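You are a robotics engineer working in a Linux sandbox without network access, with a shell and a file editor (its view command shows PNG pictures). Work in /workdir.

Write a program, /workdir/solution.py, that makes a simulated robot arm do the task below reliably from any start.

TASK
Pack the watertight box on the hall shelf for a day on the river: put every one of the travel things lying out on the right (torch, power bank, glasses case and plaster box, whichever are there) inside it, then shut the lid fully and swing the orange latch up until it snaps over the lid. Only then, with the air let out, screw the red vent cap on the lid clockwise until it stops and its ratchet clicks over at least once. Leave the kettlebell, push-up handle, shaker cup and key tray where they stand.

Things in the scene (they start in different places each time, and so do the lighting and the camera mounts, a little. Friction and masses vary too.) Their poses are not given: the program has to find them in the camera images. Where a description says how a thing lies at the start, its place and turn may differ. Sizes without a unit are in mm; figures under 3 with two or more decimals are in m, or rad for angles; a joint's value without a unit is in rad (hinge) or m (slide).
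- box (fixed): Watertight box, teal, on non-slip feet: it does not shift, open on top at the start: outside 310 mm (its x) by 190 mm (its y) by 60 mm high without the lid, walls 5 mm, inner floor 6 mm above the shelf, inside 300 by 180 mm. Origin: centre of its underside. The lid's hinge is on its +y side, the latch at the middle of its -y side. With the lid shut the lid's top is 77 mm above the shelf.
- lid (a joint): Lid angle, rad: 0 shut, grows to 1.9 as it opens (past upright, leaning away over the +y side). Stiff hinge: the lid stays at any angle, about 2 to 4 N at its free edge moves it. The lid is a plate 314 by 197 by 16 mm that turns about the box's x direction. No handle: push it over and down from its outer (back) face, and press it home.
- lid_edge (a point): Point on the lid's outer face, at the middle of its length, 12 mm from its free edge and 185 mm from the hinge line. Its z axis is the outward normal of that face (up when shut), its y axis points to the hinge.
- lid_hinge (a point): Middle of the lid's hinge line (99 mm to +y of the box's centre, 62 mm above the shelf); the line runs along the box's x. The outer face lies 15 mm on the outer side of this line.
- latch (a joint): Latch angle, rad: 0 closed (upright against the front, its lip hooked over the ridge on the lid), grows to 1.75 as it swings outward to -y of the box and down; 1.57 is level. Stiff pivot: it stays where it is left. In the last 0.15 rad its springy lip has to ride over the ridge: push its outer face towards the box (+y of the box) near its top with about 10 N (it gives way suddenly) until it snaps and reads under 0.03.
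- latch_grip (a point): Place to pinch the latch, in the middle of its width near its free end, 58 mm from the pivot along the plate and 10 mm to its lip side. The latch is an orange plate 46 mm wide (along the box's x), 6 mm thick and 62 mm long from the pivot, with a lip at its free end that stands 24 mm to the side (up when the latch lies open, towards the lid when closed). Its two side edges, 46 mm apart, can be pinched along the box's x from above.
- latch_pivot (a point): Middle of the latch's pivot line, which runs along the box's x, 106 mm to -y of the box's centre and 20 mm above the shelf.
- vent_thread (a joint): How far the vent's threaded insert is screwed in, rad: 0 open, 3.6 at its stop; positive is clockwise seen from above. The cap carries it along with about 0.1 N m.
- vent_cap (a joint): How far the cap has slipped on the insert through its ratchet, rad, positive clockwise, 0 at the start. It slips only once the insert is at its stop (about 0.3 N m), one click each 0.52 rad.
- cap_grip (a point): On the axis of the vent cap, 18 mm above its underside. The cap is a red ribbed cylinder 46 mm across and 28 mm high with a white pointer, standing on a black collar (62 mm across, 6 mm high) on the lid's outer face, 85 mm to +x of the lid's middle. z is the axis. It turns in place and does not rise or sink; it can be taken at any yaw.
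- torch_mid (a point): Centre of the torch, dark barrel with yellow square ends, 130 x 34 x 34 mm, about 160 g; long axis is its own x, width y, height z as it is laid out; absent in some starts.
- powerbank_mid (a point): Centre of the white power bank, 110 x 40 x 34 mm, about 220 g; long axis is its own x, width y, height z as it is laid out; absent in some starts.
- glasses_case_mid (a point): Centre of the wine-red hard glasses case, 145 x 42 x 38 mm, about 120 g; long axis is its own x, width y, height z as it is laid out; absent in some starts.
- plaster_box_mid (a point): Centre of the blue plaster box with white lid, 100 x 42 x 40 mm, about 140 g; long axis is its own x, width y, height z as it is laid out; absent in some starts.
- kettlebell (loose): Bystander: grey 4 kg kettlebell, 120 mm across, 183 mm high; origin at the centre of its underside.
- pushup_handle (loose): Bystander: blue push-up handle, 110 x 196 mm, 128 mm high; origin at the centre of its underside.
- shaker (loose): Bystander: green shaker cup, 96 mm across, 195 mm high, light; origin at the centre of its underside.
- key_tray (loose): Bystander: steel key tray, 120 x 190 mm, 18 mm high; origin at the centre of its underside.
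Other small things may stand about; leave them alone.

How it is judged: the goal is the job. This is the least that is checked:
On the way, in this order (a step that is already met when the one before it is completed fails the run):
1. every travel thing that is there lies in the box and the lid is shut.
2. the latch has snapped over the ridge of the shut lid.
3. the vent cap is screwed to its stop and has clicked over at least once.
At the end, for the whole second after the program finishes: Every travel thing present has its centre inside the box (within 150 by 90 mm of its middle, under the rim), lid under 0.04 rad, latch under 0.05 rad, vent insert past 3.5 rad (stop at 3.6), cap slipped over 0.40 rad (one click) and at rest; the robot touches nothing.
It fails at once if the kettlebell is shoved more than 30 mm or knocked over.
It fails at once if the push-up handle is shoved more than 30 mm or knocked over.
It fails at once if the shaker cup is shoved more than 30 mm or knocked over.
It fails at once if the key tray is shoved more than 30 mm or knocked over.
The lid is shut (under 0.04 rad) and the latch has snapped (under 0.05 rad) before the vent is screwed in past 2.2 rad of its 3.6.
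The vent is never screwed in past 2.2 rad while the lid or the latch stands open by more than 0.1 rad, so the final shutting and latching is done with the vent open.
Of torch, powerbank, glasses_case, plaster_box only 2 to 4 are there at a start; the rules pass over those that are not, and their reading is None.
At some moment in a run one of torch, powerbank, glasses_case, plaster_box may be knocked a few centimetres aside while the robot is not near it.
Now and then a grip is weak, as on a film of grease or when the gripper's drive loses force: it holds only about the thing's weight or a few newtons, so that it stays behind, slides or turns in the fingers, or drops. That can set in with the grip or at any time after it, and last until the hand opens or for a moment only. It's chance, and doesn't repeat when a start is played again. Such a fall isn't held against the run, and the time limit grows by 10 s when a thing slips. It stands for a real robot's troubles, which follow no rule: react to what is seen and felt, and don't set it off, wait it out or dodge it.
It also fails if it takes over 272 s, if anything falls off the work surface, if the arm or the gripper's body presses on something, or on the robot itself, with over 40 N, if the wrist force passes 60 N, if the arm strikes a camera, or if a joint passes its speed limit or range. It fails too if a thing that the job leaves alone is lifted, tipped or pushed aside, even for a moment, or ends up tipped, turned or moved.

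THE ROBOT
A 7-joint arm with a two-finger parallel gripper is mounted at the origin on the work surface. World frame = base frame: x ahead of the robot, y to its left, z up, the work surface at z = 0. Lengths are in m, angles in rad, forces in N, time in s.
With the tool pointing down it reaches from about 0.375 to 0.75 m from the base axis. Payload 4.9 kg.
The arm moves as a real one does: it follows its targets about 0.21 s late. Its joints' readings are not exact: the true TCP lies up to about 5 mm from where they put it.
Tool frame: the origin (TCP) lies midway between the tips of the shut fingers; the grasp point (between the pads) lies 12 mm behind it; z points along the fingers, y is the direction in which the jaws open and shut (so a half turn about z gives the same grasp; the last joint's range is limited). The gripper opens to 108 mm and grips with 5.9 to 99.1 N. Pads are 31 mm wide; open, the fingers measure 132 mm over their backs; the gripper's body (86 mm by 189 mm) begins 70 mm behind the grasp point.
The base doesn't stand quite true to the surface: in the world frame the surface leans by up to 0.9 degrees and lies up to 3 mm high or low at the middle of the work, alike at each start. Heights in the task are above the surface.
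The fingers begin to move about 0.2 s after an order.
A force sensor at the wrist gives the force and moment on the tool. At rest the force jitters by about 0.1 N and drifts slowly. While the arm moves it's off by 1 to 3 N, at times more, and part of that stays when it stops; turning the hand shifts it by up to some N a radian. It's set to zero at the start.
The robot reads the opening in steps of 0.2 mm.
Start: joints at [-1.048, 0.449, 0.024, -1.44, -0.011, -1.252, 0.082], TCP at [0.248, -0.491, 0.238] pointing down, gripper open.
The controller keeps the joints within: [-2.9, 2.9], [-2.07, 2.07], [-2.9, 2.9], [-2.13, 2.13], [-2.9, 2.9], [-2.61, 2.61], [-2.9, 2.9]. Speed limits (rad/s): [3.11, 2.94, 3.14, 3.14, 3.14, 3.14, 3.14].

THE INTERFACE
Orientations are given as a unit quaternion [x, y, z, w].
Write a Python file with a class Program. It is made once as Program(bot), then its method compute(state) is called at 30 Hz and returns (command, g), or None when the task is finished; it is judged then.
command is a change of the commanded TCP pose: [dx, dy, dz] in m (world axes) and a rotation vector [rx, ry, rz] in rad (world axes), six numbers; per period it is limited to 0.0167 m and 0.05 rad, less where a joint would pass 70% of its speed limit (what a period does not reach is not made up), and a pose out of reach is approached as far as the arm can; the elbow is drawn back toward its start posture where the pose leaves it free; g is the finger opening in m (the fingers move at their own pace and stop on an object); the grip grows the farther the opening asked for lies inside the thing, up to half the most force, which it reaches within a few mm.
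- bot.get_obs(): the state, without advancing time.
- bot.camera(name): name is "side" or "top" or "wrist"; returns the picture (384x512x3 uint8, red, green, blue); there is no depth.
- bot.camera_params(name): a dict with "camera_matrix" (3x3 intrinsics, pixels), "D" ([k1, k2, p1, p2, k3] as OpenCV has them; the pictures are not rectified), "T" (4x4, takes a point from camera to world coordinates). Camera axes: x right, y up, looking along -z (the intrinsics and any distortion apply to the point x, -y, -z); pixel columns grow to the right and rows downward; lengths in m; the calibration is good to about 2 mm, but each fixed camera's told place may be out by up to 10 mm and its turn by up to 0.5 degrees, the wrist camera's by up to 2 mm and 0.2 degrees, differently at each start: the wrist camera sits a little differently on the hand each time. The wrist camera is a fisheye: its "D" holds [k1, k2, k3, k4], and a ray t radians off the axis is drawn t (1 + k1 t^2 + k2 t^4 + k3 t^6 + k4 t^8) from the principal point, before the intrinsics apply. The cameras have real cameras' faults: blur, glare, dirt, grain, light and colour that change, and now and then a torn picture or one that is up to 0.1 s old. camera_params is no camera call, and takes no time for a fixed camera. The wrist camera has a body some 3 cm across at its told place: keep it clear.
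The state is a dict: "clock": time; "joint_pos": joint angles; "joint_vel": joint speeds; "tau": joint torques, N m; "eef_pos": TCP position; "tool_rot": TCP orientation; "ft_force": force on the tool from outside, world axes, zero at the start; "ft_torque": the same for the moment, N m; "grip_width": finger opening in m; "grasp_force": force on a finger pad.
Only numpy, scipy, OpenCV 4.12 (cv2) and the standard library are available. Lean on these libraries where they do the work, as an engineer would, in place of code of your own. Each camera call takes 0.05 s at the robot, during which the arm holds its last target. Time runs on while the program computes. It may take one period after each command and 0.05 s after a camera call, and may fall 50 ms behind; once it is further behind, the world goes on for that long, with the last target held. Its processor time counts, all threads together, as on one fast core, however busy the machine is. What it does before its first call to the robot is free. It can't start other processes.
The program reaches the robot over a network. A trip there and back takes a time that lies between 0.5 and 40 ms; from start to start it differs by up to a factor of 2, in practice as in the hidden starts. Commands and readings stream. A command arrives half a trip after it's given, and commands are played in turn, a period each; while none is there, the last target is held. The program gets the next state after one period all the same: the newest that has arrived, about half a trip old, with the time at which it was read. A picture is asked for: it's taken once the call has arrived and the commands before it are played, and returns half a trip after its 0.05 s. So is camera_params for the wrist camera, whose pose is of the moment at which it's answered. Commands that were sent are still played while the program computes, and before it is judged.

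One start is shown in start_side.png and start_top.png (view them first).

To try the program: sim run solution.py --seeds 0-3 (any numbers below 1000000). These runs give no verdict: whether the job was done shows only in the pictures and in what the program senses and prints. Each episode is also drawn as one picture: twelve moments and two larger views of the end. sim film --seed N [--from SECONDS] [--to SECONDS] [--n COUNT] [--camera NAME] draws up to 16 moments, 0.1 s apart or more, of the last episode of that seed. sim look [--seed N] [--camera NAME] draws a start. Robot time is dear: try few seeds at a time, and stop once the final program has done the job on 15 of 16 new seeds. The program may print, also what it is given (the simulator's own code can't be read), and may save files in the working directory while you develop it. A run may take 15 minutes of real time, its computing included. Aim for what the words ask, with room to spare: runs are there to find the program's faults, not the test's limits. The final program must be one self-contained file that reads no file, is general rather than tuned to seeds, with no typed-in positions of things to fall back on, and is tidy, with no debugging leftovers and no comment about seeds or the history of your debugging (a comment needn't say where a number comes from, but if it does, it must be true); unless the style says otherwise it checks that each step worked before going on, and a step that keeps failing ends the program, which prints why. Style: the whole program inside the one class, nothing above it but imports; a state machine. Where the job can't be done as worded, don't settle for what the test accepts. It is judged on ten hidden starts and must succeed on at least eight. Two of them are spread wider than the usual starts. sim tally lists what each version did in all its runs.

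View /workdir/start_side.png

View /workdir/start_top.png

```bash
cd /workdir; ls -la; sim --help; sim run --help; sim look --help; sim film --help; nproc; python3 -c "import cv2,scipy,numpy;print(cv2.__version__,scipy.__version__,numpy.__version__)"; pip list 2>/dev/null
```

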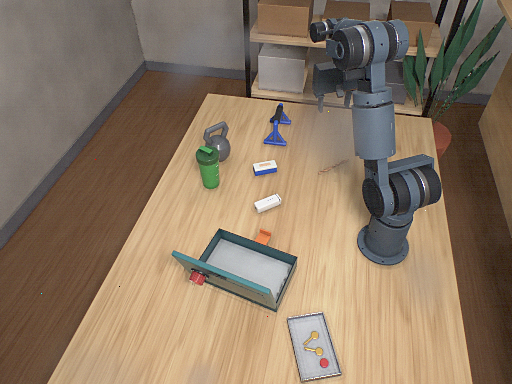

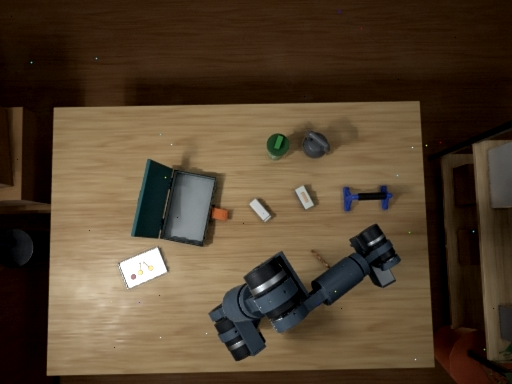

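```text
total 572
drwxr-xr-x  3 agent agent   4096 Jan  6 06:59 .
drwxr-xr-x 23 root  root    4096 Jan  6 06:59 ..
drwxr-xr-x  2 agent agent   4096 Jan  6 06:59 pics
-rw-r--r--  1 agent agent 344727 Jan  1  1970 start_side.png
-rw-r--r--  1 agent agent 224373 Jan  1  1970 start_top.png
usage: sim [-h] {run,look,film,tally} ...

positional arguments:
  {run,look,film,tally}

options:
  -h, --help            show this help message and exit
usage: sim run [-h] [--seeds SEEDS] [--film] program

positional arguments:
  program

options:
  -h, --help     show this help message and exit
  --seeds SEEDS
  --film
usage: sim look [-h] [--seed SEED] [--camera CAMERA]

options:
  -h, --help       show this help message and exit
  --seed SEED
  --camera CAMERA
usage: sim film [-h] [--seed SEED] [--from START] [--to STOP] [--n N]
                [--camera CAMERA]

options:
  -h, --help       show this help message and exit
  --seed SEED
  --from START
  --to STOP
  --n N
  --camera CAMERA
4
4.12.0 1.16.1 2.3.5
```

```bash
cd /workdir; for s in 0 1 2 3 4 5; do sim look --seed $s --camera top; done; sim look --seed 0 --camera wrist; sim look --seed 1; ls pics; sim tally
```

```text
picture: /workdir/pics/look_1.png
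picture: /workdir/pics/look_2.png
picture: /workdir/pics/look_3.png
picture: /workdir/pics/look_4.png
picture: /workdir/pics/look_5.png
picture: /workdir/pics/look_6.png
picture: /workdir/pics/look_7.png
picture: /workdir/pics/look_8.png
look_1.png
look_2.png
look_3.png
look_4.png
look_5.png
look_6.png
look_7.png
look_8.png
no runs yet
```

```bash
cd /workdir; python3 -c "
import cv2,numpy as np
a=[cv2.imread(f'pics/look_{i}.png') for i in range(1,9)]
print([x.shape for x in a])
cv2.imwrite('m.png',np.vstack([np.hstack(a[:3]),np.hstack(a[3:6])]))
"
```

View /workdir/m.png

View /workdir/pics/look_7.png

View /workdir/pics/look_8.png

```text
[(384, 512, 3), (384, 512, 3), (384, 512, 3), (384, 512, 3), (384, 512, 3), (384, 512, 3), (384, 512, 3), (384, 512, 3)]
```

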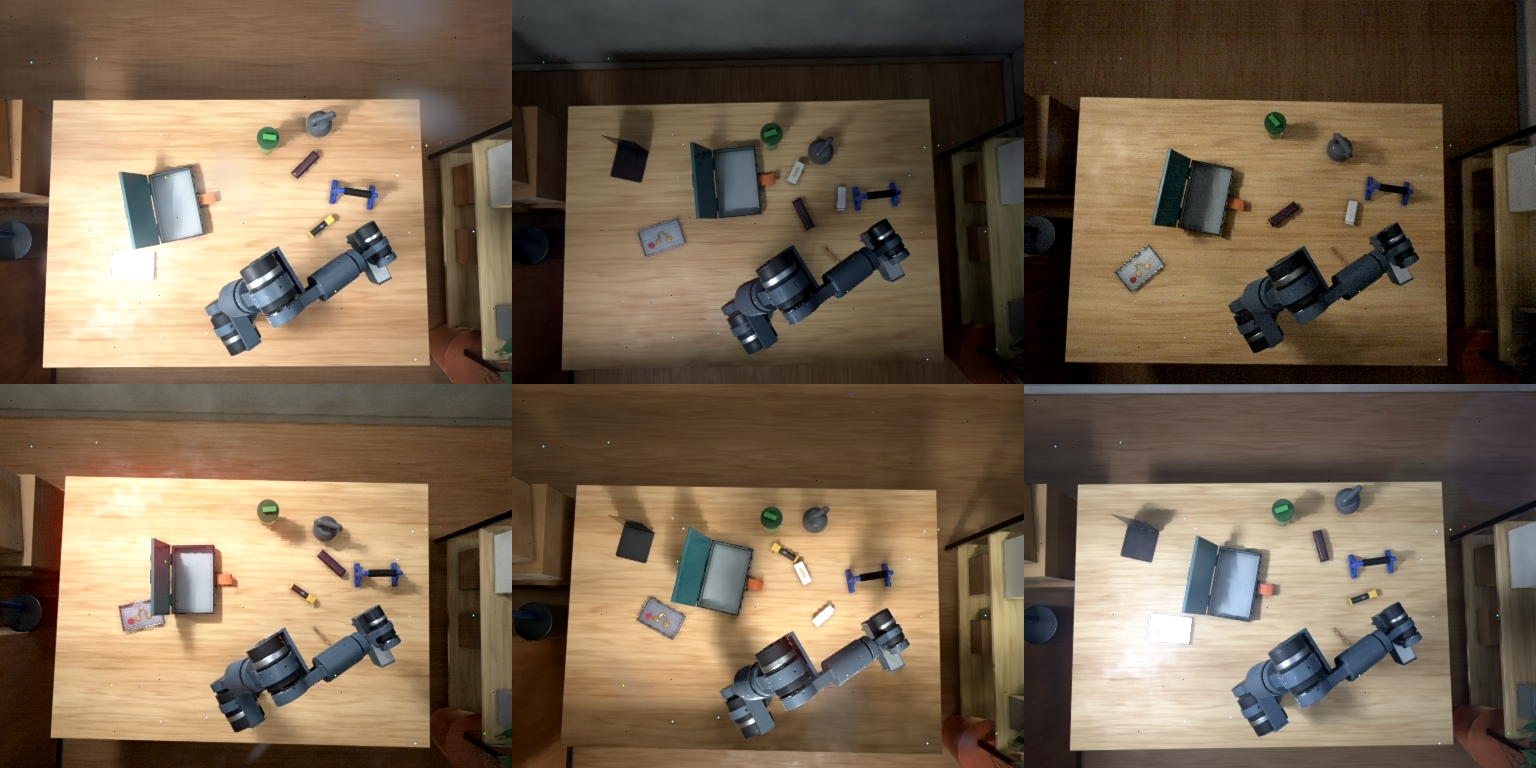

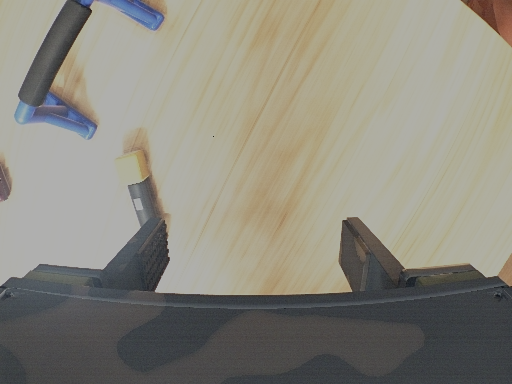

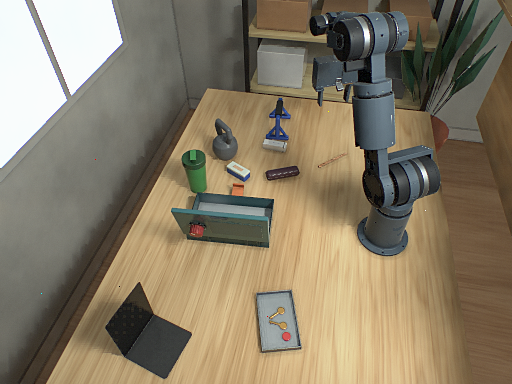

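```bash
cd /workdir; mkdir -p dev data; cat > dev/p0.py <<'E'
import numpy as np, cv2, pickle
from scipy.spatial.transform import Rotation as R
np.set_printoptions(precision=4,suppress=True,linewidth=150)
class Program:
    def __init__(s,bot):
        s.bot=bot
        o=bot.get_obs(); print(o)
        for n in ('top','side','wrist'):
            print(n,bot.camera_params(n))
        print(R.from_quat(o['tool_rot']).as_matrix())
        T=np.eye(4);T[:3,:3]=R.from_quat(o['tool_rot']).as_matrix();T[:3,3]=o['eef_pos']
        print(np.linalg.inv(T)@np.array(bot.camera_params('wrist')['T']))
    def compute(s,st): return None
E
sim run dev/p0.py --seeds 0
```

```text
seed 0: ran (1.32 s)
  peaks (forces smoothed over 0.04 s; joint_speed as a share of its limit): {'wrist_N': 0.02, 'joint_speed': 0.0}
  printed:
    {'clock': 0.0, 'joint_pos': array([-1.0478,  0.4493,  0.0244, -1.4406, -0.0111, -1.2523,  0.0816]), 'joint_vel': array([-0.001 , -0.0005, -0.0009, -0.    ,  0.0007,  0.0015,  0.0002]), 'tau': array([ -0.4324, -44.0971,  -2.2071,  14.7463,  -0.8756,  -0.0437,   0.0244]), 'eef_pos': array([ 0.2475, -0.491 ,  0.2383]), 'tool_rot': array([ 0.8515, -0.5244, -0.0002, -0.0001]), 'ft_force': array([0., 0., 0.]), 'ft_torque': array([-0.0019, -0.0012, -0.0028]), 'grasp_force': 0.0, 'grip_width': 0.107484}
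    top {'camera_matrix': array([[428.224,   0.   , 255.5  ],
           [  0.   , 428.224, 191.5  ],
           [  0.   ,   0.   ,   1.   ]]), 'D': array([0., 0., 0., 0., 0.]), 'T': array([[-0.0102,  0.9951, -0.0981,  0.3335],
           [-0.9999, -0.0105, -0.0027, -0.0909],
           [-0.0038,  0.098 ,  0.9952,  1.9401],
           [ 0.    ,  0.    ,  0.    ,  1.    ]])}
    side {'camera_matrix': array([[391.672,   0.   , 253.028],
           [  0.   , 391.672, 173.652],
           [  0.   ,   0.   ,   1.   ]]), 'D': array([0., 0., 0., 0., 0.]), 'T': array([[-0.9692,  0.178 , -0.1703,  0.2532],
           [-0.2463, -0.682 ,  0.6887,  0.9395],
           [ 0.0064,  0.7094,  0.7048,  1.1974],
           [ 0.    ,  0.    ,  0.    ,  1.    ]])}
    wrist {'camera_matrix': array([[335.44,   0.  , 255.5 ],
           [  0.  , 335.2 , 191.5 ],
           [  0.  ,   0.  ,   1.  ]]), 'D': array([-0.012,  0.   ,  0.   ,  0.   ]), 'T': array([[-0.8936,  0.4318,  0.1227,  0.2836],
           [-0.4489, -0.8602, -0.242 , -0.5658],
           [ 0.0011, -0.2713,  0.9625,  0.4273],
           [ 0.    ,  0.    ,  0.    ,  1.    ]])}
    [[ 0.45   -0.893  -0.0002]
     [-0.893  -0.45    0.0005]
     [-0.0005 -0.     -1.    ]]
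    [[-0.0013  0.9626  0.2709  0.0829]
     [ 1.      0.0015 -0.0007  0.0014]
     [-0.0011  0.2709 -0.9626 -0.1891]
     [ 0.      0.      0.      1.    ]]
1 run
```

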